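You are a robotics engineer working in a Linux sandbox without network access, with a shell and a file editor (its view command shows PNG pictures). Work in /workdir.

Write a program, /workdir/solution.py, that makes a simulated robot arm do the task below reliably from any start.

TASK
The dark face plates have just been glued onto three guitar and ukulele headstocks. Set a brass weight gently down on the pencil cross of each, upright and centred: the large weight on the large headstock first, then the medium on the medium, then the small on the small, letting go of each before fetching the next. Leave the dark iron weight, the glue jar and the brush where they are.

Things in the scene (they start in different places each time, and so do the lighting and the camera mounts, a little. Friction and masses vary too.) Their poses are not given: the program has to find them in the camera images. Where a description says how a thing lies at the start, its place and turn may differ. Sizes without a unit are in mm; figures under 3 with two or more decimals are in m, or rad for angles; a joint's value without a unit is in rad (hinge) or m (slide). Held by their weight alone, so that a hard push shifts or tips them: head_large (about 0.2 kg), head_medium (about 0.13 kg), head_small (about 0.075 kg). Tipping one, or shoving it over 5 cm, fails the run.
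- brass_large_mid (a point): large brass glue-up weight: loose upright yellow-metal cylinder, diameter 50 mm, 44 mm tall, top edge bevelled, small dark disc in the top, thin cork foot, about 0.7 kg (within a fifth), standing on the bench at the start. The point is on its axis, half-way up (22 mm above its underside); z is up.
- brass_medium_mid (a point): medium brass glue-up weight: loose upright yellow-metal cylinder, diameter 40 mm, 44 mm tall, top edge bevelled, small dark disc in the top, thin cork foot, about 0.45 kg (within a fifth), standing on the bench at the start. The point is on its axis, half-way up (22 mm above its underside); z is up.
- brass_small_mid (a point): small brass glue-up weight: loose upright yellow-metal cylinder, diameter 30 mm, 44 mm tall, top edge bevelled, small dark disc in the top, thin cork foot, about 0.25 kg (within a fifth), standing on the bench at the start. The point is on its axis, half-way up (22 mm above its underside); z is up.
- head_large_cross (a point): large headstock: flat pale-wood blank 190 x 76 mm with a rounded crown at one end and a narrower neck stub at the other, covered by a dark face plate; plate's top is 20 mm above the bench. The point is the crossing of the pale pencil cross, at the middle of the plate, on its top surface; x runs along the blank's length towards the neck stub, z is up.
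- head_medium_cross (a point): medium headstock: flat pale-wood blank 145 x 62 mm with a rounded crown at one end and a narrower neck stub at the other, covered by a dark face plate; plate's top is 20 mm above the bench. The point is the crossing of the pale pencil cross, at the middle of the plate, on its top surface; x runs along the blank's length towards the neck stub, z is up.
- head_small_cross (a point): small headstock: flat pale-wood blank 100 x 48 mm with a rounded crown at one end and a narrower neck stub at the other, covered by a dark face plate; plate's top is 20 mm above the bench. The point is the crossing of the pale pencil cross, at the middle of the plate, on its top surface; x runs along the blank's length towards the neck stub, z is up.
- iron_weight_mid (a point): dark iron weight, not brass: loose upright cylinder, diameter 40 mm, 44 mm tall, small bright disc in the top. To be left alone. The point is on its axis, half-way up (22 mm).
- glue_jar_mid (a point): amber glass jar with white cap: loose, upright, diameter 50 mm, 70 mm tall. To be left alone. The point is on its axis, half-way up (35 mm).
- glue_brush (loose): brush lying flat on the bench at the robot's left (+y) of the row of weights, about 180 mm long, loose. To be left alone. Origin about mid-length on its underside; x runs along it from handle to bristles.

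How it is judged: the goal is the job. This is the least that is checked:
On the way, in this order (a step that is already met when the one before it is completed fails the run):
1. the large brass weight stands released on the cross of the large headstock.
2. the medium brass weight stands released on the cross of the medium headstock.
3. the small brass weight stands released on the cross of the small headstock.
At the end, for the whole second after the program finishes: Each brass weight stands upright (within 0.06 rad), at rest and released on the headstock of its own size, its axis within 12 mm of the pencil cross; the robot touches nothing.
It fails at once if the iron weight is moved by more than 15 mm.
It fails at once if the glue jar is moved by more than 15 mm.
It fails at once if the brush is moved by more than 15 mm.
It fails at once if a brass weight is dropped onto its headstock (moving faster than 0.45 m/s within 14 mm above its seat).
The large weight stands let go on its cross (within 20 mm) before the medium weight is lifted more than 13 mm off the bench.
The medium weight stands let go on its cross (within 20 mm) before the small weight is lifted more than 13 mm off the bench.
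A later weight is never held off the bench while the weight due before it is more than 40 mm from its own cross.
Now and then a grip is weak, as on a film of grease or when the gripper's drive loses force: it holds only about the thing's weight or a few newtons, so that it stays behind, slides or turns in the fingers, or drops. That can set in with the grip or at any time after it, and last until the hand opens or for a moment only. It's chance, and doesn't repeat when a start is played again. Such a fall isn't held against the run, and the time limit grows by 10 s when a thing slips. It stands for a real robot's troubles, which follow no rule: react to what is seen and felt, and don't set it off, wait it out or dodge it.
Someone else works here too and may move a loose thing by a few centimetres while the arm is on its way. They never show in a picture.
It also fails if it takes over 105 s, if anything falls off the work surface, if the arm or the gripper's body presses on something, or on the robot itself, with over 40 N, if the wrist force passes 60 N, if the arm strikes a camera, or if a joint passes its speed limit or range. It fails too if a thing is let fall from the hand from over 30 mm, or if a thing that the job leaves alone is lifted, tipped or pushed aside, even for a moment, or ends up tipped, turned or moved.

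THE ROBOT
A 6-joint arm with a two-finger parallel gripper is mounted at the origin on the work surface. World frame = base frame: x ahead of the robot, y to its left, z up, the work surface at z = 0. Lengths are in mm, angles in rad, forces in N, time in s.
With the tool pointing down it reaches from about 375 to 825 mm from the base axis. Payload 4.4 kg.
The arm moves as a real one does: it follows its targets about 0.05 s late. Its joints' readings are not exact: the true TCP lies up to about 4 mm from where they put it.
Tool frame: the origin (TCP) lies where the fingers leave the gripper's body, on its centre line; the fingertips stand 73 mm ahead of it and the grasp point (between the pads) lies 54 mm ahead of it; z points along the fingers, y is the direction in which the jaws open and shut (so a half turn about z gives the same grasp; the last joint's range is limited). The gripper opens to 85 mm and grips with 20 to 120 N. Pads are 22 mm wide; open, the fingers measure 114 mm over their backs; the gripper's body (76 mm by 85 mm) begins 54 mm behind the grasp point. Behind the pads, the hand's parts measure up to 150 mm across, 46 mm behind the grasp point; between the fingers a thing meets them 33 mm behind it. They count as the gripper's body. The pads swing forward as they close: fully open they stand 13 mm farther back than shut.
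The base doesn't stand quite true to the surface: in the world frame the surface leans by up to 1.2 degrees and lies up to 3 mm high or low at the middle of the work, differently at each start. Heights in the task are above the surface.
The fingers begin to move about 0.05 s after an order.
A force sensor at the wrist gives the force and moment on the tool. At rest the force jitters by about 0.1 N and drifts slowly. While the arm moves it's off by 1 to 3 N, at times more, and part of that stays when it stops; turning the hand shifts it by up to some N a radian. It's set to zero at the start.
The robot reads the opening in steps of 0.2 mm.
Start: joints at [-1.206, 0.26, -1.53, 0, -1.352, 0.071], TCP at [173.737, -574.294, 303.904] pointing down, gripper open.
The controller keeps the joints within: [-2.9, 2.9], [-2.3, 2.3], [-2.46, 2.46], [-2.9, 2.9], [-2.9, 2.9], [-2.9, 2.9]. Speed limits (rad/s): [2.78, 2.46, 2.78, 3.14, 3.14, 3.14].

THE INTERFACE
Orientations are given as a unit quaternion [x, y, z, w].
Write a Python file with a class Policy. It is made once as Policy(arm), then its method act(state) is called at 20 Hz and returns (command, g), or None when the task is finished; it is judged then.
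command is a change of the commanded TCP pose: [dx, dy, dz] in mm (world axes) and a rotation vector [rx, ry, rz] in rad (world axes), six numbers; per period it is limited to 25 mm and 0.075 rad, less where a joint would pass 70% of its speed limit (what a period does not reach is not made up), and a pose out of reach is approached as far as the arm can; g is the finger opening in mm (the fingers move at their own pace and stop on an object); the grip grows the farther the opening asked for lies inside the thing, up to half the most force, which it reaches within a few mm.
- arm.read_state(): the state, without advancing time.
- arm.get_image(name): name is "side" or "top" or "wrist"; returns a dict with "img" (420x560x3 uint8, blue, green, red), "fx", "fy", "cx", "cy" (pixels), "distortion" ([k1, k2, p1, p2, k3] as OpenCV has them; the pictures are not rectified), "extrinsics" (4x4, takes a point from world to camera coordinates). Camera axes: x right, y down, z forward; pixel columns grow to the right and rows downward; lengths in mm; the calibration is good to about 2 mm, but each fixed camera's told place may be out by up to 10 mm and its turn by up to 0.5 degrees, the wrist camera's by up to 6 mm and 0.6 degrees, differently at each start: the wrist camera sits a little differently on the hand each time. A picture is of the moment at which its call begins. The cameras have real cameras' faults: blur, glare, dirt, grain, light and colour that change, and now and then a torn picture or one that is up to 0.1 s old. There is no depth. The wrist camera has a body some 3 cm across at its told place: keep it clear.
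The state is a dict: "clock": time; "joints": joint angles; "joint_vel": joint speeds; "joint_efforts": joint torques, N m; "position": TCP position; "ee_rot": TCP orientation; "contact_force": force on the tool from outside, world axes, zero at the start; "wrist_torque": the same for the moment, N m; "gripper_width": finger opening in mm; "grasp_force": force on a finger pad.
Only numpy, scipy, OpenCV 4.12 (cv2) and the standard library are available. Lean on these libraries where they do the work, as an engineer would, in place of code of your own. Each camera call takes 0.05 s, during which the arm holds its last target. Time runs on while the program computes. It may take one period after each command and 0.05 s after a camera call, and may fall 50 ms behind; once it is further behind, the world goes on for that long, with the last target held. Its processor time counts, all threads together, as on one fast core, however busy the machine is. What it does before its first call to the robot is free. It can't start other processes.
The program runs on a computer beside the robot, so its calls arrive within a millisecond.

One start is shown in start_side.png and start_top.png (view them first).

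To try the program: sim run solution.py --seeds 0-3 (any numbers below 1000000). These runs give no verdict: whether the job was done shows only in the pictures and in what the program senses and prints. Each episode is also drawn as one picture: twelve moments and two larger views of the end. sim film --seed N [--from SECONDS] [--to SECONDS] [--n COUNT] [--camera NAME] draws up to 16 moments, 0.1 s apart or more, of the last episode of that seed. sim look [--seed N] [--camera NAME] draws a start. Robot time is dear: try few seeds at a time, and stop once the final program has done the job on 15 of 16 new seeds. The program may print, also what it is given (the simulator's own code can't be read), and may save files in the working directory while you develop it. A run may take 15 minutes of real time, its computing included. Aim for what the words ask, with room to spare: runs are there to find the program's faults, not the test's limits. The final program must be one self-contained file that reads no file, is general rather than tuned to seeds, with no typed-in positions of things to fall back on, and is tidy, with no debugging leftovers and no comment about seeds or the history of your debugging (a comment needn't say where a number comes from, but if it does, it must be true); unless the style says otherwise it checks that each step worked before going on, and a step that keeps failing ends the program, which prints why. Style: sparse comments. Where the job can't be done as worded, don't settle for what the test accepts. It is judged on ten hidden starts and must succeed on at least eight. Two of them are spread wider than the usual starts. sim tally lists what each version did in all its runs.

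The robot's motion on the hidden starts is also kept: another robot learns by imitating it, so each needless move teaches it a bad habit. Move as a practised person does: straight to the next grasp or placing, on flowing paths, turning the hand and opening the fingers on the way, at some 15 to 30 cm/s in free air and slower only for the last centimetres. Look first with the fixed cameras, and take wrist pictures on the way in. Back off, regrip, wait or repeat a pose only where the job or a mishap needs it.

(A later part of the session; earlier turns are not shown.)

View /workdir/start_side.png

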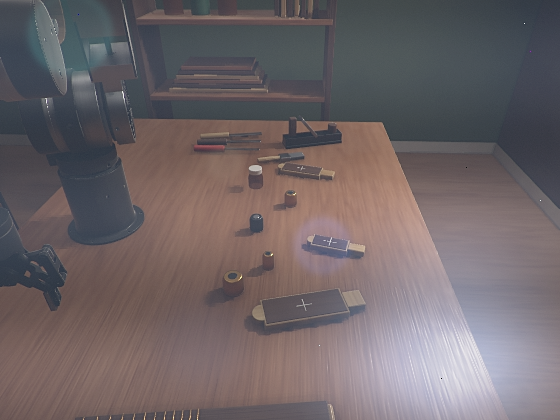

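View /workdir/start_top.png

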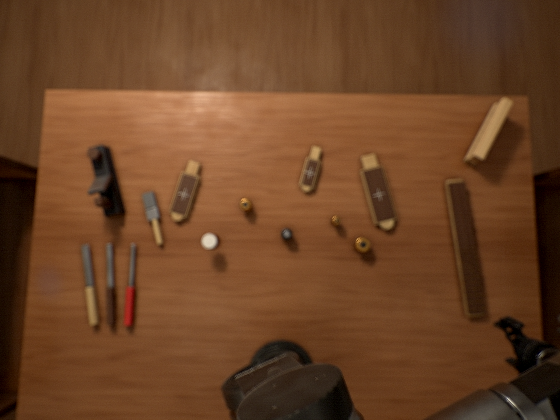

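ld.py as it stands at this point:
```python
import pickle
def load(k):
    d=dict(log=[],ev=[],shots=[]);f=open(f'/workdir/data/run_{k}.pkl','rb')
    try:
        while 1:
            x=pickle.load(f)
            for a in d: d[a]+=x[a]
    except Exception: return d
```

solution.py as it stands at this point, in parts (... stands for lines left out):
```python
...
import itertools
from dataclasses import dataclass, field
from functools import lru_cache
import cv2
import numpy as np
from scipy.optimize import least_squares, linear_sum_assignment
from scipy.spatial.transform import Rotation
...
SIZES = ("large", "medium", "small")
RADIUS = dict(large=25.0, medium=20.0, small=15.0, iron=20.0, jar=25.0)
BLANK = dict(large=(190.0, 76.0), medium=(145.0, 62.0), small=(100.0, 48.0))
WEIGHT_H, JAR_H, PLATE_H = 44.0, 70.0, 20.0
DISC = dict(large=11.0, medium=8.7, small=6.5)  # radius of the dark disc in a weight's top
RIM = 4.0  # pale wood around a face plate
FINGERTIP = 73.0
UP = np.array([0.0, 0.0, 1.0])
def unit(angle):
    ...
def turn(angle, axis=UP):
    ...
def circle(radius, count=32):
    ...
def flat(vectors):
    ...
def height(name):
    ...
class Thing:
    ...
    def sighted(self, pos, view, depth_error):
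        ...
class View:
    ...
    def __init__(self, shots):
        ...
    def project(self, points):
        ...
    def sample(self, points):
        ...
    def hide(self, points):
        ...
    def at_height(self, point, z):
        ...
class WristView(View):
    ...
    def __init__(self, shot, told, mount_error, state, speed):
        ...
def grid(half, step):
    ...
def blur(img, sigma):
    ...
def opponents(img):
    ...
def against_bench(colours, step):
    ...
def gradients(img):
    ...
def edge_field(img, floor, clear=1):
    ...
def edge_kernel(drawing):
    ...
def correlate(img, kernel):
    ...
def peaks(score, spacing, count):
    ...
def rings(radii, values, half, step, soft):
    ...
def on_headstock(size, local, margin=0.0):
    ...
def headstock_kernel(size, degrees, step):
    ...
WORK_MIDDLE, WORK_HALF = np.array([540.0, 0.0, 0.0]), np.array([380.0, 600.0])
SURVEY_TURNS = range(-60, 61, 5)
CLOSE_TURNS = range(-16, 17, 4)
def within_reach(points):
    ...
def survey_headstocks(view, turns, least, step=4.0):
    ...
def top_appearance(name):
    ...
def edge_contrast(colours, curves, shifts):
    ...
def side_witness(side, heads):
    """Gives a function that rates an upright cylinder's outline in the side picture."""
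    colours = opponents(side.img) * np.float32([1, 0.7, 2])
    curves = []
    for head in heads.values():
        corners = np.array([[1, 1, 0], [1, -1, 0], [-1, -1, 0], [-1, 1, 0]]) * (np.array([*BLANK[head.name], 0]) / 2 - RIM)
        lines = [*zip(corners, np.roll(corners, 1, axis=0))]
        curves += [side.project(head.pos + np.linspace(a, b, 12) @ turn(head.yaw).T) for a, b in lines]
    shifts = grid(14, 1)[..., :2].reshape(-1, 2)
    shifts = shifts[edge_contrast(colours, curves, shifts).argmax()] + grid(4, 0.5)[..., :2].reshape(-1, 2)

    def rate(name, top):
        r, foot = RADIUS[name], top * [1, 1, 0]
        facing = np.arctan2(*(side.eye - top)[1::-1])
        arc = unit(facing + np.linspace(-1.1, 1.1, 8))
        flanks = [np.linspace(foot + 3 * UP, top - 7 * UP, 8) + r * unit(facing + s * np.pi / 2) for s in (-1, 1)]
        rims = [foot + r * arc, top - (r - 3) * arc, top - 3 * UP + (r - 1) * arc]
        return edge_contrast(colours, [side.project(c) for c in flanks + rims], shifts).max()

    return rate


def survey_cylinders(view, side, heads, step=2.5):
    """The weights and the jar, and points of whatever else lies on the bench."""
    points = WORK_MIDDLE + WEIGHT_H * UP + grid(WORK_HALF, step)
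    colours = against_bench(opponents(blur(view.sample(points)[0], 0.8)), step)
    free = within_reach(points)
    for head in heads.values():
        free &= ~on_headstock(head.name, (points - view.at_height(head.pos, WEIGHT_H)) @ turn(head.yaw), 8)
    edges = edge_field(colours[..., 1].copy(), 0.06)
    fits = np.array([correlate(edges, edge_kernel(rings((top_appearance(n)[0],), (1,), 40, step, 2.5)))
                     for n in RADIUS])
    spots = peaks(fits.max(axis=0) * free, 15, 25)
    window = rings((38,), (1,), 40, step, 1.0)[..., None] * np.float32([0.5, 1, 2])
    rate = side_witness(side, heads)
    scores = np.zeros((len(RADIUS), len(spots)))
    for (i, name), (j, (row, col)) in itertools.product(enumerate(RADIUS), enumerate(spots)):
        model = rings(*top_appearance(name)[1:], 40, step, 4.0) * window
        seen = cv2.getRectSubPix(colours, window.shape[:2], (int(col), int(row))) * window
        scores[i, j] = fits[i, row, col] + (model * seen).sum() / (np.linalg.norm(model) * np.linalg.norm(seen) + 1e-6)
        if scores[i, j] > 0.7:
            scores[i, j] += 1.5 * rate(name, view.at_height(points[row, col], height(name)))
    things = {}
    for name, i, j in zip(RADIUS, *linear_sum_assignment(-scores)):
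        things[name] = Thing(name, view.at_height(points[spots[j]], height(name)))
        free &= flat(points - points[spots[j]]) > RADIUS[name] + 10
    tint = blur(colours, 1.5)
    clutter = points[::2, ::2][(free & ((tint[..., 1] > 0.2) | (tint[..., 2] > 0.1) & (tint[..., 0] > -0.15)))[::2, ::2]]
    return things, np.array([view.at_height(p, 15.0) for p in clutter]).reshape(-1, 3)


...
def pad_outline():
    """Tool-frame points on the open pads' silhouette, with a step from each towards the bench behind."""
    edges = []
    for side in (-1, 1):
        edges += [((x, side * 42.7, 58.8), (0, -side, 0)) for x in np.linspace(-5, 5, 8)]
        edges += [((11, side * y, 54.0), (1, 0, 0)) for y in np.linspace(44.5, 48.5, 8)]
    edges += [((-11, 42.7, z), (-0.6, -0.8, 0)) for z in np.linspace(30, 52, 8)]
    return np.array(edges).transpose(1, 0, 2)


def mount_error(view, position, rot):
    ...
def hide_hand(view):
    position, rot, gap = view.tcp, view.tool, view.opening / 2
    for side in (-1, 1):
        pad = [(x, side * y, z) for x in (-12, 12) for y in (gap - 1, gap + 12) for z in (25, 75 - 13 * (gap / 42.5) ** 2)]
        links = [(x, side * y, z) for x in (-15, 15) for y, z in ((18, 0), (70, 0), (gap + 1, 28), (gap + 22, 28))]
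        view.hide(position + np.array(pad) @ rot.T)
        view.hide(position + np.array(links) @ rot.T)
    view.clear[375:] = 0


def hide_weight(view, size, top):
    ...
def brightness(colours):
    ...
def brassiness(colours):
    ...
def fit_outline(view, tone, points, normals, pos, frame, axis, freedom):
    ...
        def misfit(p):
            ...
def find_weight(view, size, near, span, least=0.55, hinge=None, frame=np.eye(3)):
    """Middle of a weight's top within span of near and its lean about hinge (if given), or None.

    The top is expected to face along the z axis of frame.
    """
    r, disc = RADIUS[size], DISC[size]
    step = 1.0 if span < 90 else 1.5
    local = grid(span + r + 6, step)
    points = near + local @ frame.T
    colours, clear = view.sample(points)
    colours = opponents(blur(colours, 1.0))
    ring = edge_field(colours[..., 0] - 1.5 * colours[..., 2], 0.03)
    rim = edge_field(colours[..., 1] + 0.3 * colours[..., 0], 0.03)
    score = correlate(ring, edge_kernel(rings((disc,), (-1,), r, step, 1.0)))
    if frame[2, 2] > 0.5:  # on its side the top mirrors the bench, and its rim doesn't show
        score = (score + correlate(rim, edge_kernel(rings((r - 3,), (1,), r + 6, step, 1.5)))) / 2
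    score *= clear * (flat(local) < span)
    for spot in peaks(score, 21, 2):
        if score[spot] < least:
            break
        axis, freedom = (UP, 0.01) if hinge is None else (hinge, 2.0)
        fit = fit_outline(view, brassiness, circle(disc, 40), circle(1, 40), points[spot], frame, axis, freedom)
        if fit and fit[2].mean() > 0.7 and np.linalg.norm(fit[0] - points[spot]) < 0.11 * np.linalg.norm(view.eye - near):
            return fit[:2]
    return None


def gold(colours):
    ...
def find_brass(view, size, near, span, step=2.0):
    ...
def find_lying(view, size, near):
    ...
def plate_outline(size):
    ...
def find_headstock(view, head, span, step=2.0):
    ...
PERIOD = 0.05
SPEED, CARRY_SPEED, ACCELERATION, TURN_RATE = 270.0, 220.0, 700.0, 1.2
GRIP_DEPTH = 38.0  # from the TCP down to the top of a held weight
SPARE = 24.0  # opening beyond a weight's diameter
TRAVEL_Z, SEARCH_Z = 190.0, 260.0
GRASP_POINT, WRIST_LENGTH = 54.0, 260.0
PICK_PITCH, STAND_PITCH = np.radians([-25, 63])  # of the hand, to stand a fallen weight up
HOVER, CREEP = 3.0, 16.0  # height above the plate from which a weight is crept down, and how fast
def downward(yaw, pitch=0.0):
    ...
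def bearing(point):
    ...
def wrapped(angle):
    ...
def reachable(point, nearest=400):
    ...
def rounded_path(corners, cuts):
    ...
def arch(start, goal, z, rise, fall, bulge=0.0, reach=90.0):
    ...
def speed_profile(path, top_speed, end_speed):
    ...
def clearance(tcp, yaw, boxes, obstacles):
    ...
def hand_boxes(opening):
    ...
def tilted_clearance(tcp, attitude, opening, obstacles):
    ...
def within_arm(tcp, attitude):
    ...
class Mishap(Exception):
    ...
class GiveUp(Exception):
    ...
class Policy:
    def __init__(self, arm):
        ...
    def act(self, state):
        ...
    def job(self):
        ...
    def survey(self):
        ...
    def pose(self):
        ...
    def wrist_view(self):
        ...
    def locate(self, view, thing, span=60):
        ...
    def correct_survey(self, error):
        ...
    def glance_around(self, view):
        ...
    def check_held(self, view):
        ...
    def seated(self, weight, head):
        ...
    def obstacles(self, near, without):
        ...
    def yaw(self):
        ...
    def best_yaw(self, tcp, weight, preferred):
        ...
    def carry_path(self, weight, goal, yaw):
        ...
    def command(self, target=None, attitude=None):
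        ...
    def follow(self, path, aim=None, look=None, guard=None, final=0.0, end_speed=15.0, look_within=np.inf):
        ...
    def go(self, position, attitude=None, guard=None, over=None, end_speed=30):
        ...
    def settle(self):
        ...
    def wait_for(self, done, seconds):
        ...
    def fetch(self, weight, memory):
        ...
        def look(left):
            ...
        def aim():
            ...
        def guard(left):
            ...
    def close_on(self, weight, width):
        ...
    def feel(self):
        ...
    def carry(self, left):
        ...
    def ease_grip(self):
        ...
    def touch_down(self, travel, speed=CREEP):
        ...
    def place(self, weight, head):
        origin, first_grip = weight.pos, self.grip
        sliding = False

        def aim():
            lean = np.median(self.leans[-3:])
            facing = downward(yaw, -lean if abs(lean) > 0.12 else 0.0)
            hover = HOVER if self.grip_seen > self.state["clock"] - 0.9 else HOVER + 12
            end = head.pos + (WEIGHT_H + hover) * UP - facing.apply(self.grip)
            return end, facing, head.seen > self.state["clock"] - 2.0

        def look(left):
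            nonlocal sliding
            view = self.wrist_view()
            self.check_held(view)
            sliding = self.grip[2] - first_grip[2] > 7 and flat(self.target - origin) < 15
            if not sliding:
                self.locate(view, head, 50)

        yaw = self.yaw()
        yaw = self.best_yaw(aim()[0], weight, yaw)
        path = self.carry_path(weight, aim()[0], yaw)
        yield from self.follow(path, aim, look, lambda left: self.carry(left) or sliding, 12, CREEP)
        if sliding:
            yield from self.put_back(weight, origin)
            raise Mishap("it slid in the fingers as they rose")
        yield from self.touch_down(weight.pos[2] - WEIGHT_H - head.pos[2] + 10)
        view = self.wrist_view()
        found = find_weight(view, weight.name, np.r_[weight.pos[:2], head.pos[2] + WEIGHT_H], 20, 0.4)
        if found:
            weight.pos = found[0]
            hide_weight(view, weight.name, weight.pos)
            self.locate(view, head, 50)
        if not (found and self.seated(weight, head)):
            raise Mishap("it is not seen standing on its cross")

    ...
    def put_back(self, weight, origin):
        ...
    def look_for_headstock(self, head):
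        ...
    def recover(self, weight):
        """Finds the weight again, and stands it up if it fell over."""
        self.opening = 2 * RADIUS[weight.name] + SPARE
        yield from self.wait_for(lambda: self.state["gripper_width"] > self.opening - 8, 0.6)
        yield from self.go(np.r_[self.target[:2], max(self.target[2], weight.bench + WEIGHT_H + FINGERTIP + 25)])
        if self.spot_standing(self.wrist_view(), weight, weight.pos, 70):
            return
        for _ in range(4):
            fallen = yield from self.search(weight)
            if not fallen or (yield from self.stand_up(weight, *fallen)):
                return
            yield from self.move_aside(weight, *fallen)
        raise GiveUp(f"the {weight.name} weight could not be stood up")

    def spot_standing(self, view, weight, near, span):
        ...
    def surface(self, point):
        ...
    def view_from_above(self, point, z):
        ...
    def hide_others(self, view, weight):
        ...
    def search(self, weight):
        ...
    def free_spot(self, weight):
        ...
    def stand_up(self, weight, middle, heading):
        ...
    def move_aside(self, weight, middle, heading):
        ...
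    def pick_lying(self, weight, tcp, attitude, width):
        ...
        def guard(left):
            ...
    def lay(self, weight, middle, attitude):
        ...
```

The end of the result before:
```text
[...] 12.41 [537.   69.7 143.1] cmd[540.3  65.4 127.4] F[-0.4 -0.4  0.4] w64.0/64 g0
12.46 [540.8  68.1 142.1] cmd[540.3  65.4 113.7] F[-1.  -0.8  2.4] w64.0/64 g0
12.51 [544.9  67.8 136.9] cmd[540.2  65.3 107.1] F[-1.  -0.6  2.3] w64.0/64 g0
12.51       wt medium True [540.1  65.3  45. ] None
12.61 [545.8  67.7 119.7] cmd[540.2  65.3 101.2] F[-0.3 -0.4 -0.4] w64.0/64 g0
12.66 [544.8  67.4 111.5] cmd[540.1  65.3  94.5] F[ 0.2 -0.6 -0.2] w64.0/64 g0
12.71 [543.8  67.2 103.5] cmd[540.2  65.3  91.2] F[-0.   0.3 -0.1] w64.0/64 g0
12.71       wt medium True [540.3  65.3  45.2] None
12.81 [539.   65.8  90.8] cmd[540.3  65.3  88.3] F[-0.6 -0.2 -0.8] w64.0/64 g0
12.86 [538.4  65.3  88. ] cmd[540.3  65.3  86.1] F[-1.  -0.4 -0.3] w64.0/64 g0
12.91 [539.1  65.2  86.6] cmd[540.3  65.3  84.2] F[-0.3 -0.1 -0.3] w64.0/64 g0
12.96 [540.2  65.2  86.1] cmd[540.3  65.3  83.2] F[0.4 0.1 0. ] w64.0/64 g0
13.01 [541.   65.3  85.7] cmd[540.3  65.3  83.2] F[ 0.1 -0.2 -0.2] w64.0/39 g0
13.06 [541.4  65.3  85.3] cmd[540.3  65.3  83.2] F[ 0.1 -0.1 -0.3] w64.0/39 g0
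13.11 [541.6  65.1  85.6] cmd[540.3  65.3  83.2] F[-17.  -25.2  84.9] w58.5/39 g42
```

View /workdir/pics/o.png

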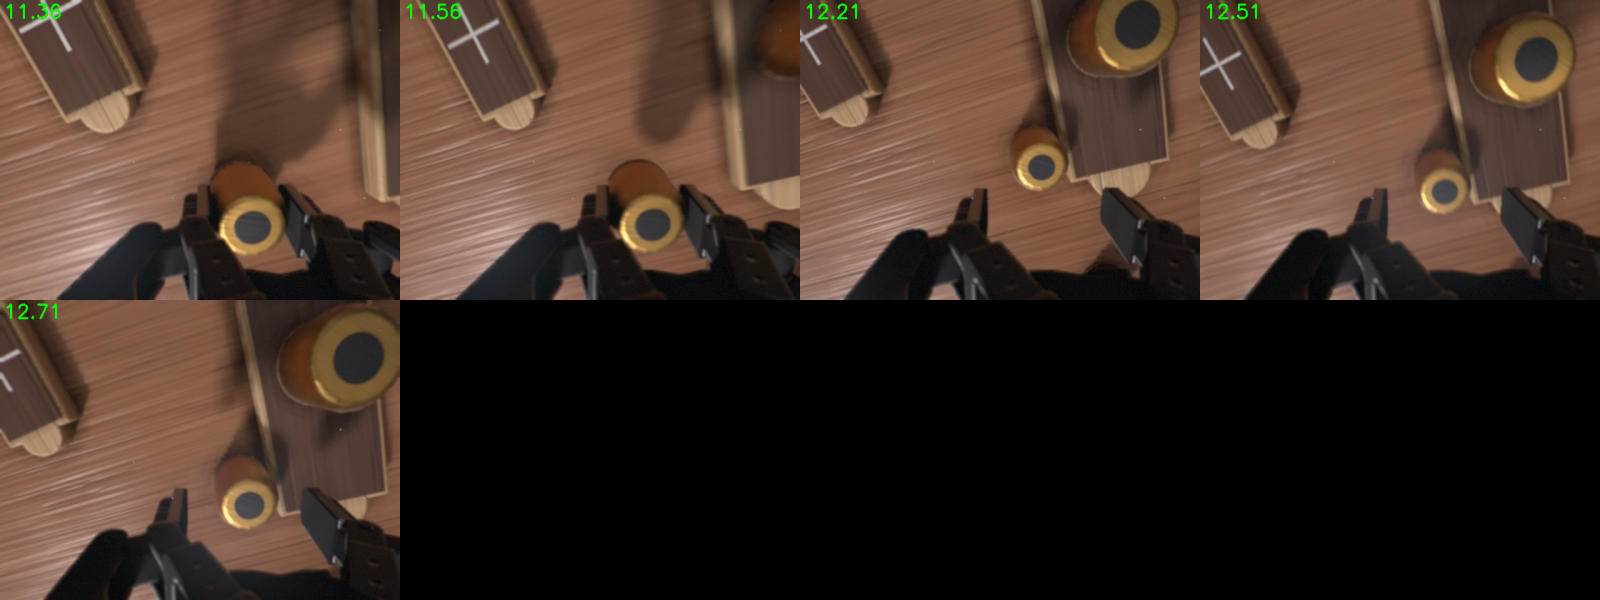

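```bash
cd /workdir; python3 - <<'E'
from ld import load
import numpy as np
from scipy.spatial.transform import Rotation as R
np.set_printoptions(precision=3,suppress=True,linewidth=200)
for k in (5549,95468,52161,80016):
    L=load(k)['log'];r=R.from_quat(L[0][0]['ee_rot']);last=-9;o=[]
    for st,t,op,c in L:
        if c is None: break
        if st['grasp_force']>5 and st['clock']-last>1.5 and np.abs(st['joint_vel']).max()<.02:
            last=st['clock'];o.append('%.0f:%.3f/%.1f'%(last,(r*R.from_quat(st['ee_rot']).inv()).magnitude(),np.linalg.norm((t-st['position'])[:2])))
        r=R.from_rotvec(c[0][3:])*r
    print(k,*o)
E
```

```bash
cd /workdir; sed -n 440,860p solution.py
```

```text
5549 4:0.001/0.4 7:0.002/1.3 9:0.002/0.6 12:0.003/0.8 19:0.002/0.7 22:0.001/0.3 30:0.003/0.7 34:0.002/0.3 38:0.122/1.2 40:0.122/0.9 43:0.122/0.4 46:0.122/1.2 49:0.122/1.8
95468 4:0.000/0.3 6:0.004/1.0 9:0.001/0.1 11:0.003/0.9 14:0.002/0.3 17:0.002/0.4 20:0.004/1.0 27:0.001/0.3 32:0.003/0.5 36:0.089/1.7 39:0.090/0.2
52161 3:0.002/1.0 6:0.004/1.5 8:0.001/0.8 12:0.002/0.5 15:0.002/0.9 17:0.002/1.0 19:0.003/0.8 26:0.002/0.5 30:0.001/0.4 37:0.002/0.4 41:0.002/0.4 45:0.105/2.2 48:0.107/2.1
80016 3:0.001/0.2 6:0.002/0.6 9:0.002/0.5 13:0.003/1.1
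```

```text
def plate_outline(size):
    """Edges of the face plate and of the pencil cross."""
    half = np.array([*BLANK[size], 0]) / 2 - RIM
    edges = []
    for (along, across), side in itertools.product(((0, 1), (1, 0)), (-1, 1)):
        a, n = np.eye(3)[along], np.eye(3)[across] * side
        edges += [(t * a + half[across] * n, n) for t in np.arange(4 - half[along], half[along] - 3, 3.0)]
        edges += [(t * a + 1.2 * n, -n) for t in np.r_[-16:-5:2, 6:17:2]]
    return np.array(edges).transpose(1, 0, 2)


def find_headstock(view, head, span, step=2.0):
    """Cross and turn of a headstock within span of where it was, or None."""
    length, width = BLANK[head.name]
    local = grid(np.array([length / 2 + 50, width / 2 + 15]) + span, step)
    points = head.pos + local @ turn(head.yaw).T
    colours, clear = view.sample(points)
    colours = opponents(colours)
    edges = edge_field(colours[..., 0] + colours[..., 1], 0.04, clear)
    scores = np.array([correlate(edges, headstock_kernel(head.name, a, step)) for a in CLOSE_TURNS])
    scores *= flat(local) < span
    k, row, col = np.unravel_index(scores.argmax(), scores.shape)
    outline, normals = plate_outline(head.name)
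    yaw = head.yaw + np.radians(CLOSE_TURNS[k])
    fit = fit_outline(view, brightness, outline, normals, points[row, col], turn(yaw), UP, 1.0)
    if not fit:
        return None
    pos, twist, matched, visible = fit
    lengthwise, sides = (matched & (normals[:, 0] != 0)).sum(), [(matched & (normals[:, 1] == s)).sum() for s in (-1, 1)]
    if scores.max() > 0.15 and matched.sum() > 0.6 * visible.sum() and min(lengthwise, *sides) >= 8 and abs(pos[2] - head.pos[2]) < 20:
        return pos, yaw + twist
    return None


# ---------------------------------------------------------------- paths

PERIOD = 0.05
SPEED, CARRY_SPEED, ACCELERATION, TURN_RATE = 270.0, 220.0, 700.0, 1.2
GRIP_DEPTH = 38.0  # from the TCP down to the top of a held weight
SPARE = 24.0  # opening beyond a weight's diameter
TRAVEL_Z, SEARCH_Z = 190.0, 260.0
GRASP_POINT, WRIST_LENGTH = 54.0, 260.0
PICK_PITCH, STAND_PITCH = np.radians([-25, 63])  # of the hand, to stand a fallen weight up
HOVER, CREEP = 3.0, 16.0  # height above the plate from which a weight is crept down, and how fast


def downward(yaw, pitch=0.0):
    """The hand with its camera towards yaw, and its fingers swung that way by pitch."""
    return Rotation.from_euler("yxz", [pitch, np.pi, yaw])


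def bearing(point):
    return np.arctan2(point[1], point[0])


def wrapped(angle):
    return (angle + np.pi) % (2 * np.pi) - np.pi


def reachable(point, nearest=400):
    return np.r_[point[:2] * np.clip(flat(point), nearest, 780) / flat(point), point[2]]


def rounded_path(corners, cuts):
    """Points 2 mm apart along a polyline whose corners are cut by (before, after)."""
    t = np.linspace(0, 1, 24)[:, None]
    pieces = [corners[:1]]
    for a, b, c, (before, after) in zip(corners, corners[1:], corners[2:], cuts):
        enter, leave = (b + (p - b) * cut / max(np.linalg.norm(p - b), cut * (2 if flat(p - b) > 1 else 1), 1e-6)
                        for p, cut in ((a, before), (c, after)))
        pieces.append((1 - t) ** 2 * enter + 2 * t * (1 - t) * b + t ** 2 * leave)
    points = np.vstack(pieces + [corners[-1:]])
    along = np.r_[0, np.cumsum(np.linalg.norm(np.diff(points, axis=0), axis=1))]
    even = np.linspace(0, along[-1], int(along[-1] / 2) + 3)
    return np.column_stack([np.interp(even, along, axis) for axis in points.T])


def arch(start, goal, z, rise, fall, bulge=0.0, reach=90.0):
    """Straight up by rise, across at height z (bowed sideways by bulge), and straight down by fall."""
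    over_start, over_goal = np.r_[start[:2], z], np.r_[goal[:2], z]
    corners, cuts = [start], []
    if start[2] < z - 1:
        corners.append(over_start)
        cuts.append((max(z - start[2] - rise, 5), reach))
    side = np.cross(UP, over_goal - over_start) / max(flat(goal - start), 1)
    middle = (over_start + over_goal) / 2 + bulge * side
    if bulge or flat(middle) < min(flat(start), flat(goal), 450) - 20:
        corners.append(reachable(middle, 430))
        cuts.append((300, 300))
    return rounded_path(np.array(corners + [over_goal, goal]), cuts + [(reach, max(z - goal[2] - fall, 5))])


def speed_profile(path, top_speed, end_speed):
    along = np.r_[0, np.cumsum(np.linalg.norm(np.diff(path, axis=0), axis=1) + 1e-6)]
    bend = np.linalg.norm(np.gradient(np.gradient(path, along, axis=0), along, axis=0), axis=1)
    limit = np.minimum(top_speed, np.sqrt(1.3 * ACCELERATION / np.maximum(bend, 1e-6)))
    limit = np.minimum(limit, end_speed + 4.5 * (along[-1] - along))
    braking = limit ** 2 + 2 * ACCELERATION * along
    return along, np.sqrt(np.maximum(np.minimum.accumulate(braking[::-1])[::-1] - 2 * ACCELERATION * along, 0))


def clearance(tcp, yaw, boxes, obstacles):
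    """Room left at each pose between boxes (half x, half y, depth below the TCP) and posts (x, y, top, radius)."""
    away = obstacles[None, :, :3] - tcp[:, None]
    cos, sin = np.cos(yaw)[:, None], np.sin(yaw)[:, None]
    x, y = np.abs(away[..., 0] * cos + away[..., 1] * sin), np.abs(away[..., 1] * cos - away[..., 0] * sin)
    gaps = [np.maximum(np.hypot(np.maximum(x - hx, 0), np.maximum(y - hy, 0)) - obstacles[:, 3], -away[..., 2] - depth)
            for hx, hy, depth in boxes]
    return np.min(gaps, axis=(0, 2), initial=100.0)


def hand_boxes(opening):
    return [(11, opening / 2 + 15, FINGERTIP), (20, opening / 2 + 25, 34), (38, 75, 14)]


def tilted_clearance(tcp, attitude, opening, obstacles):
    """Like clearance, for one pose of any attitude, with the hand as a cloud of balls."""
    gap = opening / 2
    parts = [((-11, 0, 11), (-gap - 13, -gap, gap, gap + 13), (45, 58, 70), 2),
             ((-15, 15), (-gap - 18, gap + 18), (30,), 8),
             ((-30, 0, 30), (-65, -32, 0, 32, 65), (8,), 14),
             ((-36, 36), (-36, 0, 36), (-30, -70, -110, -150), 20)]
    balls = np.array([(*p, radius) for xs, ys, zs, radius in parts for p in itertools.product(xs, ys, zs)])
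    away = obstacles[:, None, :3] - tcp - attitude.apply(balls[:, :3])
    return (np.maximum(flat(away) - obstacles[:, 3:], -away[..., 2]) - balls[:, 3]).min(initial=100.0)


def within_arm(tcp, attitude):
    wrist = tcp - attitude.apply([0, 0, WRIST_LENGTH])
    return 375 < flat(wrist) < 820 and abs(wrapped(bearing(attitude.apply([1, 0, 0])) - bearing(wrist))) < 2.6


# ---------------------------------------------------------------- the job

class Mishap(Exception):
    """A step went wrong in a way that another try may mend."""


class GiveUp(Exception):
    """The job can't go on."""


class Policy:
    def __init__(self, arm):
        self.arm = arm
        self.state, self.speed = None, 0.0
        self.target, self.attitude, self.opening = None, None, 85.0
        self.told_mount = self.mount_error = None
        self.heads, self.things, self.clutter = {}, {}, None
        self.survey_errors, self.survey_shift = [], np.zeros(3)
        self.held, self.width, self.grasp_z = None, 0.0, 0.0
        self.grip, self.grip_seen = None, 0.0  # the held weight's top in the tool frame, and when it was seen
        self.leans, self.loads, self.squeezes = [], [], []
        for size in SIZES:
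            for degrees in SURVEY_TURNS:
                headstock_kernel(size, degrees, 4.0)
            for degrees in CLOSE_TURNS:
                headstock_kernel(size, degrees, 2.0)
        self.steps = self.job()

    def act(self, state):
        if self.state is not None:
            moved = np.linalg.norm(state["position"] - self.state["position"])
            self.speed = moved / max(state["clock"] - self.state["clock"], PERIOD)
        self.state = state
        try:
            return next(self.steps, None)
        except GiveUp as reason:
            print(f"Stopped: {reason}")
            return None

    def job(self):
        self.target = self.state["position"].copy()
        self.attitude = Rotation.from_quat(self.state["ee_rot"])
        self.survey()
        for size in SIZES:
            weight, head = self.things[size], self.heads[size]
            for attempt in range(6):
                try:
                    if self.held:
                        yield from self.look_for_headstock(head)
                    elif attempt:
                        yield from self.recover(weight)
                        if self.seated(weight, head):
                            break
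                    if not self.held:
                        yield from self.fetch(weight, 0.7 + 1.5 * attempt)
                    yield from self.place(weight, head)
                    break
                except Mishap as mishap:
                    print(f"{self.state['clock']:.1f} s, {size} weight: {mishap}")
            else:
                raise GiveUp(f"the {size} weight could not be put on its cross")
        yield from self.go(self.target + 70 * UP)
        print("All three weights stand on their crosses.")

    # ------------------------------------------------------------ seeing

    def survey(self):
        top, side = View([self.arm.get_image("top") for _ in range(3)]), View([self.arm.get_image("side")])
        shots = [self.arm.get_image("wrist") for _ in range(2)]
        tool = np.eye(4)
        tool[:3, 3], tool[:3, :3] = self.pose()
        self.told_mount = np.linalg.inv(shots[0]["extrinsics"] @ tool)
        self.mount_error = mount_error(View(shots), *self.pose())
        self.heads = survey_headstocks(top, SURVEY_TURNS, 0.45) or survey_headstocks(top, range(-180, 180, 6), 0.25)
        if not self.heads:
            raise GiveUp("not all three headstocks are in sight")
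        self.things, self.clutter = survey_cylinders(top, side, self.heads)

    def pose(self):
        return self.state["position"], Rotation.from_quat(self.state["ee_rot"]).as_matrix()

    def wrist_view(self):
        return WristView(self.arm.get_image("wrist"), self.told_mount, self.mount_error, self.state, self.speed)

    def locate(self, view, thing, span=60):
        before, first = thing.pos, thing.seen < 0
        if not view.sample(thing.pos + grid(span, span / 3))[1].any():
            return False
        hide_hand(view)
        if thing is self.heads[thing.name]:
            found = find_headstock(view, thing, span)
            if not found:
                return False
            pos, thing.yaw = found
            thing.sighted(pos, view, 0.004 + view.speed * 1.3e-4)
        else:
            found = find_weight(view, thing.name, thing.pos, span)
            if not found:
                return False
            thing.sighted(found[0], view, 0.012 + view.speed * 2.5e-4)
        if first:
            self.correct_survey((thing.pos - before + self.survey_shift) * [1, 1, 0])
        return True

    def correct_survey(self, error):
        """Shifts what only the top camera has seen by that camera's usual error."""
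        self.survey_errors.append(error)
        shift = np.median([np.zeros(3)] + self.survey_errors, axis=0) - self.survey_shift
        self.survey_shift = self.survey_shift + shift
        self.clutter = self.clutter + shift
        for thing in (*self.things.values(), *self.heads.values()):
            if thing.seen < 0:
                thing.pos = thing.pos + shift

    def glance_around(self, view):
        """Locates one more weight or headstock that happens to be in plain view."""
        for thing in (*self.heads.values(), *(self.things[size] for size in SIZES)):
            if thing.seen < 0 and view.sample(thing.pos + grid(15, 15))[1].all():
                self.locate(view, thing, 40)
                return

    def check_held(self, view):
        """Measures where the weight sits in the fingers and how it leans, and blanks it out of the picture."""
        for drop in (0, 9, 18, 27, 36, -9):
            found = find_weight(view, self.held.name, view.tcp + view.tool @ self.grip - drop * UP, 15, 0.4, view.tool[:, 1])
            if found:
                # The weight lies midway between the jaws, which tells its distance better than its size does.
                eye, top = (np.array([view.eye, found[0]]) - view.tcp) @ view.tool
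                self.grip = top + 0.7 * (top - eye) * top[1] / (eye[1] - top[1]) * (abs(top[1]) < 2.5)
                self.grip_seen = view.clock
                self.leans.append(found[1] - np.arcsin(view.tool[2, 0]))
                break
        hide_weight(view, self.held.name, view.tcp + view.tool @ self.grip)

    def seated(self, weight, head):
        return flat(weight.pos - head.pos) < 6 and abs(weight.pos[2] - head.pos[2] - WEIGHT_H) < 10

    # ------------------------------------------------------------ planning

    def obstacles(self, near, without):
        posts = [[[*t.pos, RADIUS[t.name]] for t in self.things.values() if t is not without]]
        for head in self.heads.values():
            local = grid(np.array([150, 42]), 7).reshape(-1, 3)
            rim = local[on_headstock(head.name, local, -2) & ~on_headstock(head.name, local, -10)]
            posts.append(np.c_[head.pos + rim @ turn(head.yaw).T, np.full(len(rim), 4)])
        posts.append(np.c_[self.clutter, np.full(len(self.clutter), 3)])
        posts = np.vstack(posts)
        return posts[flat(posts[:, None, :2] - near[:, :2]).min(axis=1) < 125]

    def yaw(self):
        return bearing(self.attitude.apply([1, 0, 0]))

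    def best_yaw(self, tcp, weight, preferred):
        """The turn of the hand that leaves room for the open fingers, with the camera on the far side."""
        outward = bearing(tcp)
        yaws = np.r_[preferred, outward + np.radians(np.arange(-100, 101, 5))]
        room = clearance(np.tile(tcp, (len(yaws), 1)), yaws, hand_boxes(2 * RADIUS[weight.name] + SPARE),
                         self.obstacles(tcp[None], weight))
        cost = -np.minimum(room, 22) + 3 * np.abs(yaws - preferred) + 8 * np.maximum(np.abs(yaws - outward / 2) - 0.4, 0)
        return yaws[cost.argmin()]

    def carry_path(self, weight, goal, yaw):
        """The shortest low arch that keeps the weight clear of things, round them rather than over."""
        r, foot = RADIUS[weight.name], self.grip[2] + WEIGHT_H
        boxes = hand_boxes(2 * r) + [(0.85 * r, 0.85 * r, foot)]
        bench = goal[2] - foot - PLATE_H
        obstacles = self.obstacles(np.linspace(self.target, goal, 12), weight)
        tall = obstacles[obstacles[:, 3] > 10]
        options = []
        for lift, bulge in itertools.product((46, 64, 80, 95), (0, -45, 45, -90, 90)):
            path = arch(self.target, goal, max(bench + foot + lift, self.target[2] + 32), 24, 10, bulge, 60)
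            probe = path[::5]
            room = clearance(probe, np.linspace(self.yaw(), yaw, len(probe)), boxes, tall)
            above = (flat(probe[:, None] - tall[:, :3]) < r + tall[:, 3] + 5).sum()
            options.append((2 * len(path) + 2 * lift + 10 * above + (np.maximum(20 - room, 0) ** 2).sum(), path))
        return min(options, key=lambda option: option[0])[1]

    # ------------------------------------------------------------ moving

    def command(self, target=None, attitude=None):
        move = np.zeros(3) if target is None else target - self.target
        spin = np.zeros(3) if attitude is None else (attitude * self.attitude.inv()).as_rotvec()
        move *= min(1, 24.5 / max(np.linalg.norm(move), 1e-9))
        spin *= min(1, 0.074 / max(np.linalg.norm(spin), 1e-9))
        self.target, self.attitude = self.target + move, Rotation.from_rotvec(spin) * self.attitude
        return np.r_[move, spin], self.opening

    def follow(self, path, aim=None, look=None, guard=None, final=0.0, end_speed=15.0, look_within=np.inf):
        """Runs along a path, bending it to where aim() puts its end.

        aim() gives the end's position, its attitude and whether the last `final` mm may be entered;
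        look(left) takes a picture, and guard(left) is asked every period and may end the move.
        """
        along, limit = speed_profile(path, CARRY_SPEED if self.held else SPEED, end_speed)
        gate = max(along[-1] - final, 0)
        risen = along[np.argmax(flat(path - path[0]) > 2)]
        s = speed = spin_rate = waited = 0.0
        angle = np.inf
        shift, drift, attitude = np.zeros(3), np.zeros(3), self.attitude
        clock = self.arm.read_state()["clock"] - PERIOD
        next_look, looking = clock + 0.3, False
        while s < along[-1] or angle > 0.02:
            if looking:
                look(along[-1] - s)
                self.state = self.arm.read_state()
                next_look = self.state["clock"] + 0.14
            if guard and guard(along[-1] - s):
                return
            end, facing, ready = aim() if aim else (path[-1], attitude, True)
            dt, clock = np.clip(self.state["clock"] - clock, PERIOD, 2 * PERIOD), self.state["clock"]
            miss = end - path[-1] - shift
            spin = (facing * attitude.inv()).as_rotvec()
            angle = np.linalg.norm(spin)

            wanted = np.interp(s + speed * dt, along, limit)
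            if s <= gate and (not ready or flat(miss) > 4 or angle > 0.1):
                wanted = min(wanted, 4.5 * (gate - s))
                waited += dt * (wanted < 20 and not ready)
            if waited > 1.5 or s > gate and flat(miss) > 9:
                raise Mishap("it is not where it was expected")
            speed = min(wanted, speed + ACCELERATION * dt)
            s = min(s + speed * dt, along[-1])
            if s >= risen:
                time_left = max((gate - s - 30) / SPEED, 0.2)
                pull = miss / max(time_left, np.linalg.norm(miss) / 150)
                drift += (pull - drift) * min(1, 12 * dt)
                shift += drift * dt
                spin_rate = min(angle / time_left, TURN_RATE, spin_rate + 4 * dt)
                attitude = Rotation.from_rotvec(spin * spin_rate * dt / max(angle, 1e-9)) * attitude

            # The arm holds its target during a picture, so the target leads by half a period before one.
            looking = look is not None and clock + PERIOD >= next_look and 6 < along[-1] - s < look_within
            ahead = s + looking * speed * PERIOD / 2
            yield self.command(shift + [np.interp(ahead, along, axis) for axis in path.T], attitude)

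    def go(self, position, attitude=None, guard=None, over=None, end_speed=30):
        """Moves in a line, or in an arch at height over."""
        facing = self.attitude if attitude is None else attitude
        if over is None:
            path, final = rounded_path(np.array([self.target, position]), []), 0
        else:
            path, final = arch(self.target, position, over, 45, 30), over - position[2]
        yield from self.follow(path, lambda: (position, facing, True), None, guard, final, end_speed)

    def settle(self):
        yield from self.wait_for(lambda: self.speed < 20 and flat(self.state["position"] - self.target) < 3, 0.6)
        if self.speed < 5 and np.linalg.norm(self.state["position"] - self.target) > 12:  # the target was out of reach
            self.target, self.attitude = self.state["position"], Rotation.from_quat(self.state["ee_rot"])

    def wait_for(self, done, seconds):
        deadline = self.state["clock"] + seconds
        while not done() and self.state["clock"] < deadline:
            yield self.command()
        return done()

    # ------------------------------------------------------------ steps

    def fetch(self, weight, memory):
        """Grasps a standing weight, trusting sightings of it that are up to memory seconds old."""
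        planned = weight.pos
        yaw = self.best_yaw(weight.pos + GRIP_DEPTH * UP, weight, self.yaw())
        calm = self.state["contact_force"]

        def look(left):
            nonlocal yaw, planned
            view = self.wrist_view()
            self.locate(view, weight)
            if left > 70:
                self.glance_around(view)
            if flat(weight.pos - planned) > 6 and left > 45:
                yaw, planned = self.best_yaw(weight.pos + GRIP_DEPTH * UP, weight, yaw), weight.pos

        def aim():
            sure = weight.agreeing > 1 and weight.seen > self.state["clock"] - memory
            return weight.pos + GRIP_DEPTH * UP, downward(yaw), sure

        def guard(left):
            nonlocal calm
            if self.target[2] > weight.pos[2] + FINGERTIP + 45:
                self.opening = 2 * RADIUS[weight.name] + SPARE
            if left > 55:
                calm = self.state["contact_force"]
            elif np.linalg.norm(self.state["contact_force"] - calm) > 12:
                raise Mishap("the fingers met something on the way down")

        nearby = flat(weight.pos - self.target) < 25
        z = max(self.target[2], weight.pos[2] + FINGERTIP + 22) if nearby else TRAVEL_Z
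        yield from self.follow(arch(self.target, aim()[0], z, 42, 52), aim, look, guard, 48, 35, look_within=260)
        weight.bench = weight.pos[2] - WEIGHT_H - self.surface(weight.pos)
```

```bash
cd /workdir; python3 - <<'E'
s=open('solution.py').read()
def rep(a,b):
    global s
    assert s.count(a)==1,(a,s.count(a))
    s=s.replace(a,b)
rep("700.0, 1.2","700.0, 1.0")
rep('''        move = np.zeros(3) if target is None else target - self.target
''','''        self.holds = self.holds + 1 if target is None else 0
        if self.holds >= 4:
            self.resync()
        move = np.zeros(3) if target is None else target - self.target
''')
rep("0.074 / max","0.052 / max")
rep('''    def follow(self''','''    def resync(self):
        """The controller drops what it can't reach of a command, so at rest the arm shows its true target."""
        attitude = Rotation.from_quat(self.state["ee_rot"])
        if (attitude * self.attitude.inv()).magnitude() > 0.035:
            self.attitude = attitude
        if np.linalg.norm(self.state["position"] - self.target) > 12:
            self.target = self.state["position"]

    def follow(self''')
rep('''        if self.speed < 5 and np.linalg.norm(self.state["position"] - self.target) > 12:  # the target was out of reach
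            self.target, self.attitude = self.state["position"], Rotation.from_quat(self.state["ee_rot"])
''','')
rep("self.target, self.attitude, self.opening = None, None, 85.0","self.target, self.attitude, self.opening, self.holds = None, None, 85.0, 0")
rep("shift, drift, attitude = np.zeros(3), np.zeros(3), self.attitude","shift, drift = np.zeros(3), np.zeros(3)")
rep("aim() if aim else (path[-1], attitude, True)","aim()")
rep("def follow(self, path, aim=None, look=None, guard=None, final=0.0, end_speed=15.0, look_within=np.inf)","def follow(self, path, aim, look, guard, final, end_speed, look_within=np.inf)")
rep("spin = (facing * attitude.inv())","spin = (facing * self.attitude.inv())")
rep('''                attitude = Rotation.from_rotvec(spin * spin_rate * dt / max(angle, 1e-9)) * attitude
''','''            attitude = Rotation.from_rotvec(spin * spin_rate * dt / max(angle, 1e-9)) * self.attitude
''')
rep('''            rim = local[on_headstock(head.name, local, -2) & ~on_headstock(head.name, local, -10)]
            posts.append(np.c_[head.pos + rim @ turn(head.yaw).T, np.full(len(rim), 4)])''','''            local = local[on_headstock(head.name, local)]
            posts.append(np.c_[head.pos + local @ turn(head.yaw).T, np.full(len(local), 4)])''')
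a=s.index("    def best_yaw");b=s.index("    def carry_path")
s=s[:a]+'''    def best_yaw(self, tcp, weight, preferred):
        """A turn of the hand, camera on the far side, that leaves room for the open fingers; and that room."""
        outward = bearing(tcp)
        yaws = np.r_[preferred, outward + np.radians(np.arange(-100, 101, 5))]
        obstacles = self.obstacles(tcp[None], weight)
        room = clearance(np.tile(tcp, (len(yaws), 1)), yaws, hand_boxes(2 * RADIUS[weight.name] + SPARE),
                         obstacles[obstacles[:, 2] > tcp[2] - FINGERTIP - 6])
        turning = 3 * np.abs(yaws - preferred) + 8 * np.maximum(np.abs(yaws - outward / 2) - 0.4, 0)
        best = np.argmin(turning - np.minimum(room, 22) - 5 * np.minimum(room, 6))
        return yaws[best], room[best]

    def plan_grasp(self, weight, preferred):
        """Turn and depth of the grasp: a shallow one only where low things leave no room."""
        for depth in (GRIP_DEPTH, GRIP_DEPTH + 14):
            yaw, room = self.best_yaw(weight.pos + depth * UP, weight, preferred)
            if room > 1:
                break
        return yaw, depth

'''+s[b:]
rep("yaw = self.best_yaw(weight.pos + GRIP_DEPTH * UP, weight, self.yaw())","yaw, depth = self.plan_grasp(weight, self.yaw())")
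rep("nonlocal yaw, planned","nonlocal yaw, depth, planned")
rep("yaw, planned = self.best_yaw(weight.pos + GRIP_DEPTH * UP, weight, yaw), weight.pos","(yaw, depth), planned = self.plan_grasp(weight, yaw), weight.pos")
rep("return weight.pos + GRIP_DEPTH * UP, downward","return weight.pos + depth * UP, downward")
rep("yaw = self.best_yaw(aim()[0], weight, yaw)","yaw, _ = self.best_yaw(aim()[0], weight, yaw)")
rep('''    lengthwise, sides = (matched & (normals[:, 0] != 0)).sum(), [(matched & (normals[:, 1] == s)).sum() for s in (-1, 1)]
    if scores.max() > 0.15 and matched.sum() > 0.6 * visible.sum() and min(lengthwise, *sides) >= 8 and abs(pos[2] - head.pos[2]) < 20:
''','''    pinned = all((matched & edge).sum() >= 8 for edge in (normals[:, 0] != 0, normals[:, 1] > 0, normals[:, 1] < 0))
    if pinned and scores.max() > 0.15 and matched.sum() > 0.6 * visible.sum() and abs(pos[2] - head.pos[2]) < 20:
''')
rep('''        for drop in (0, 9, 18, 27, 36, -9):
            found = find_weight(view, self.held.name, view.tcp + view.tool @ self.grip - drop * UP, 15,''','''        expected = view.tcp + view.tool @ self.grip
        for drop in (0, 9, 18, 27, 36, -9):
            found = find_weight(view, self.held.name, expected - drop * UP, 15,''')
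rep('''        corners = np.array([[1, 1, 0], [1, -1, 0], [-1, -1, 0], [-1, 1, 0]]) * (np.array([*BLANK[head.name], 0]) / 2 - RIM)
''','''        half = np.array([*BLANK[head.name], 0]) / 2 - RIM
        corners = half * [[1, 1, 0], [1, -1, 0], [-1, -1, 0], [-1, 1, 0]]
''')
rep('''    clutter = points[::2, ::2][(free & ((tint[..., 1] > 0.2) | (tint[..., 2] > 0.1) & (tint[..., 0] > -0.15)))[::2, ::2]]
''','''    pale = (tint[..., 1] > 0.2) | (tint[..., 2] > 0.1) & (tint[..., 0] > -0.15)
    clutter = points[::2, ::2][(free & pale)[::2, ::2]]
''')
rep('''    for side in (-1, 1):
        pad = [(x, side * y, z) for x in (-12, 12) for y in (gap - 1, gap + 12) for z in (25, 75 - 13 * (gap / 42.5) ** 2)]''','''    tip = FINGERTIP + 2 - 13 * (gap / 42.5) ** 2
    for side in (-1, 1):
        pad = [(x, side * y, z) for x in (-12, 12) for y in (gap - 1, gap + 12) for z in (25, tip)]''')
rep('''        if fit and fit[2].mean() > 0.7 and np.linalg.norm(fit[0] - points[spot]) < 0.11 * np.linalg.norm(view.eye - near):
''','''        right_size = fit and np.linalg.norm(fit[0] - points[spot]) < 0.11 * np.linalg.norm(view.eye - near)
        if right_size and fit[2].mean() > 0.7:
''')
rep('''        yield from self.wait_for(lambda: self.state["gripper_width"] > self.opening - 8, 0.6)
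''','''        yield from self.wait_for(lambda: self.state["gripper_width"] > self.opening - 8, 0.6)
''')
open('solution.py','w').write(s)
E
awk 'length>120{print FILENAME": "FNR": "length}' solution.py;cat solution.py dev.py inj.py > try.py; sim run try.py --seeds 22-25 | grep -v drawn
```

```text
seed 22: ran (28.4 s, 0.45 s of it while the program computed)
  peaks (forces smoothed over 0.04 s; joint_speed as a share of its limit): {'wrist_N': 36.15, 'joint_speed': 0.28}
  printed:
    log 71573 mount [ 2.  -0.8 -3. ]
    inject large [ 3.6  4.1 50.3] start 3.60
    4.2 s, large weight: it slid in the fingers as they rose
    8.6 large off [ 2.9 -0.3 46.5] grip [-1.4 -0.1 41.2] head z 18.8 yaw -0.34 lean -0.04
    inject medium [10.7 10.8 40.3] start 10.65
    12.1 s, medium weight: it slid in the fingers as they rose
    16.9 medium off [ 3.9 -0.1 46.6] grip [-2.2 -0.1 43. ] head z 19.5 yaw -0.30 lean -0.04
    inject small [20.8 21.2 30.3] start 20.75
    21.2 s, small weight: it slid in the fingers as they rose
    26.3 small off [ 3.3  1.  45.7] grip [-1.9 -0.1 42.6] head z 19.4 yaw 0.02 lean -0.06
    All three weights stand on their crosses.
seed 23: ran (25.38 s, 0.43 s of it while the program computed)
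  peaks (forces smoothed over 0.04 s; joint_speed as a share of its limit): {'wrist_N': 35.39, 'joint_speed': 0.45}; upsets: ['brass_large was moved 27 mm at 2.1 s']
  printed:
    log 88013 mount [0.8 0.  5.2]
    inject large [ 3.9  4.1 50.3] start 3.88
    6.4 large off [ 0.3 -0.3 45.1] grip [ 6.6  0.1 45.9] head z 25.7 yaw -0.49 lean 0.00
    inject medium [ 9.2  9.7 40.3] start 8.73
    9.6 s, medium weight: it slipped out of the fingers
    15.3 medium off [ 1.2  1.3 48.9] grip [ 0.5  0.1 38.4] head z 15.9 yaw -0.14 lean 0.02
    inject small [18.9 19.  30.3] start 17.73
    19.2 s, small weight: it slipped out of the fingers
    23.3 small off [ 1.9 -0.2 45.7] grip [ 0.7 -0.1 38.1] head z 25.0 yaw 0.19 lean -0.01
    All three weights stand on their crosses.
seed 24: ran (41.65 s, 0.85 s of it while the program computed)
  peaks (forces smoothed over 0.04 s; joint_speed as a share of its limit): {'wrist_N': 32.78, 'joint_speed': 0.52}; upsets: ['brass_large was moved 35 mm at 2.7 s']
  printed:
    log 21640 mount [-4.8  5.  -2. ]
    inject large [ 5.2  5.7 50.3] start 4.84
    5.6 s, large weight: it slipped out of the fingers
    10.1 large off [-0.1  0.2 44.6] grip [ 1.3  0.1 36.6] head z 25.4 yaw 0.51 lean 0.07
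    inject medium [13.9 14.1 40.3] start 12.84
    14.5 s, medium weight: it is not seen standing on its cross
    17.3 medium off [-1.4 -1.6 45.3] grip [ 2.1  0.  34.2] head z 22.7 yaw 0.35 lean 0.05
    inject small [21.1 21.3 30.3] start 20.74
    21.4 s, small weight: it slipped out of the fingers
    25.1 lying [ 465.9 -290.8   11.3] 20
    27.1 pick [ 492.6 -282.6   71.3] [ 155.    0. -160.] 30.0
    28.8 lay [ 481.9 -374.    18.3]
    39.5 small off [ 1.5 -1.4 45.2] grip [ 2.2  0.1 35. ] head z 20.4 yaw 0.04 lean 0.00
    All three weights stand on their crosses.
seed 25: ran (21.63 s, 0.48 s of it while the program computed)
  peaks (forces smoothed over 0.04 s; joint_speed as a share of its limit): {'wrist_N': 31.43, 'joint_speed': 0.32}
  printed:
    log 72266 mount [2.2 4.  0. ]
    inject large [ 5.5  5.6 50.3] start 4.48
    7.0 large off [ 1.1 -0.4 43. ] grip [-2.  -0.1 51. ] head z 19.8 yaw -0.32 lean 0.01
    inject medium [10.2 10.3 40.3] start 9.88
    10.5 s, medium weight: it slipped out of the fingers
    14.3 medium off [ 2.1 -0.3 44.8] grip [-0.4 -0.1 39.8] head z 22.6 yaw -0.56 lean -0.02
    inject small [16.7 16.8 30.3] start 16.68
    19.5 small off [ 3.9  0.8 46.5] grip [ 2.4  0.  43.8] head z 19.8 yaw -0.11 lean 0.01
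    All three weights stand on their crosses.
4 run
```

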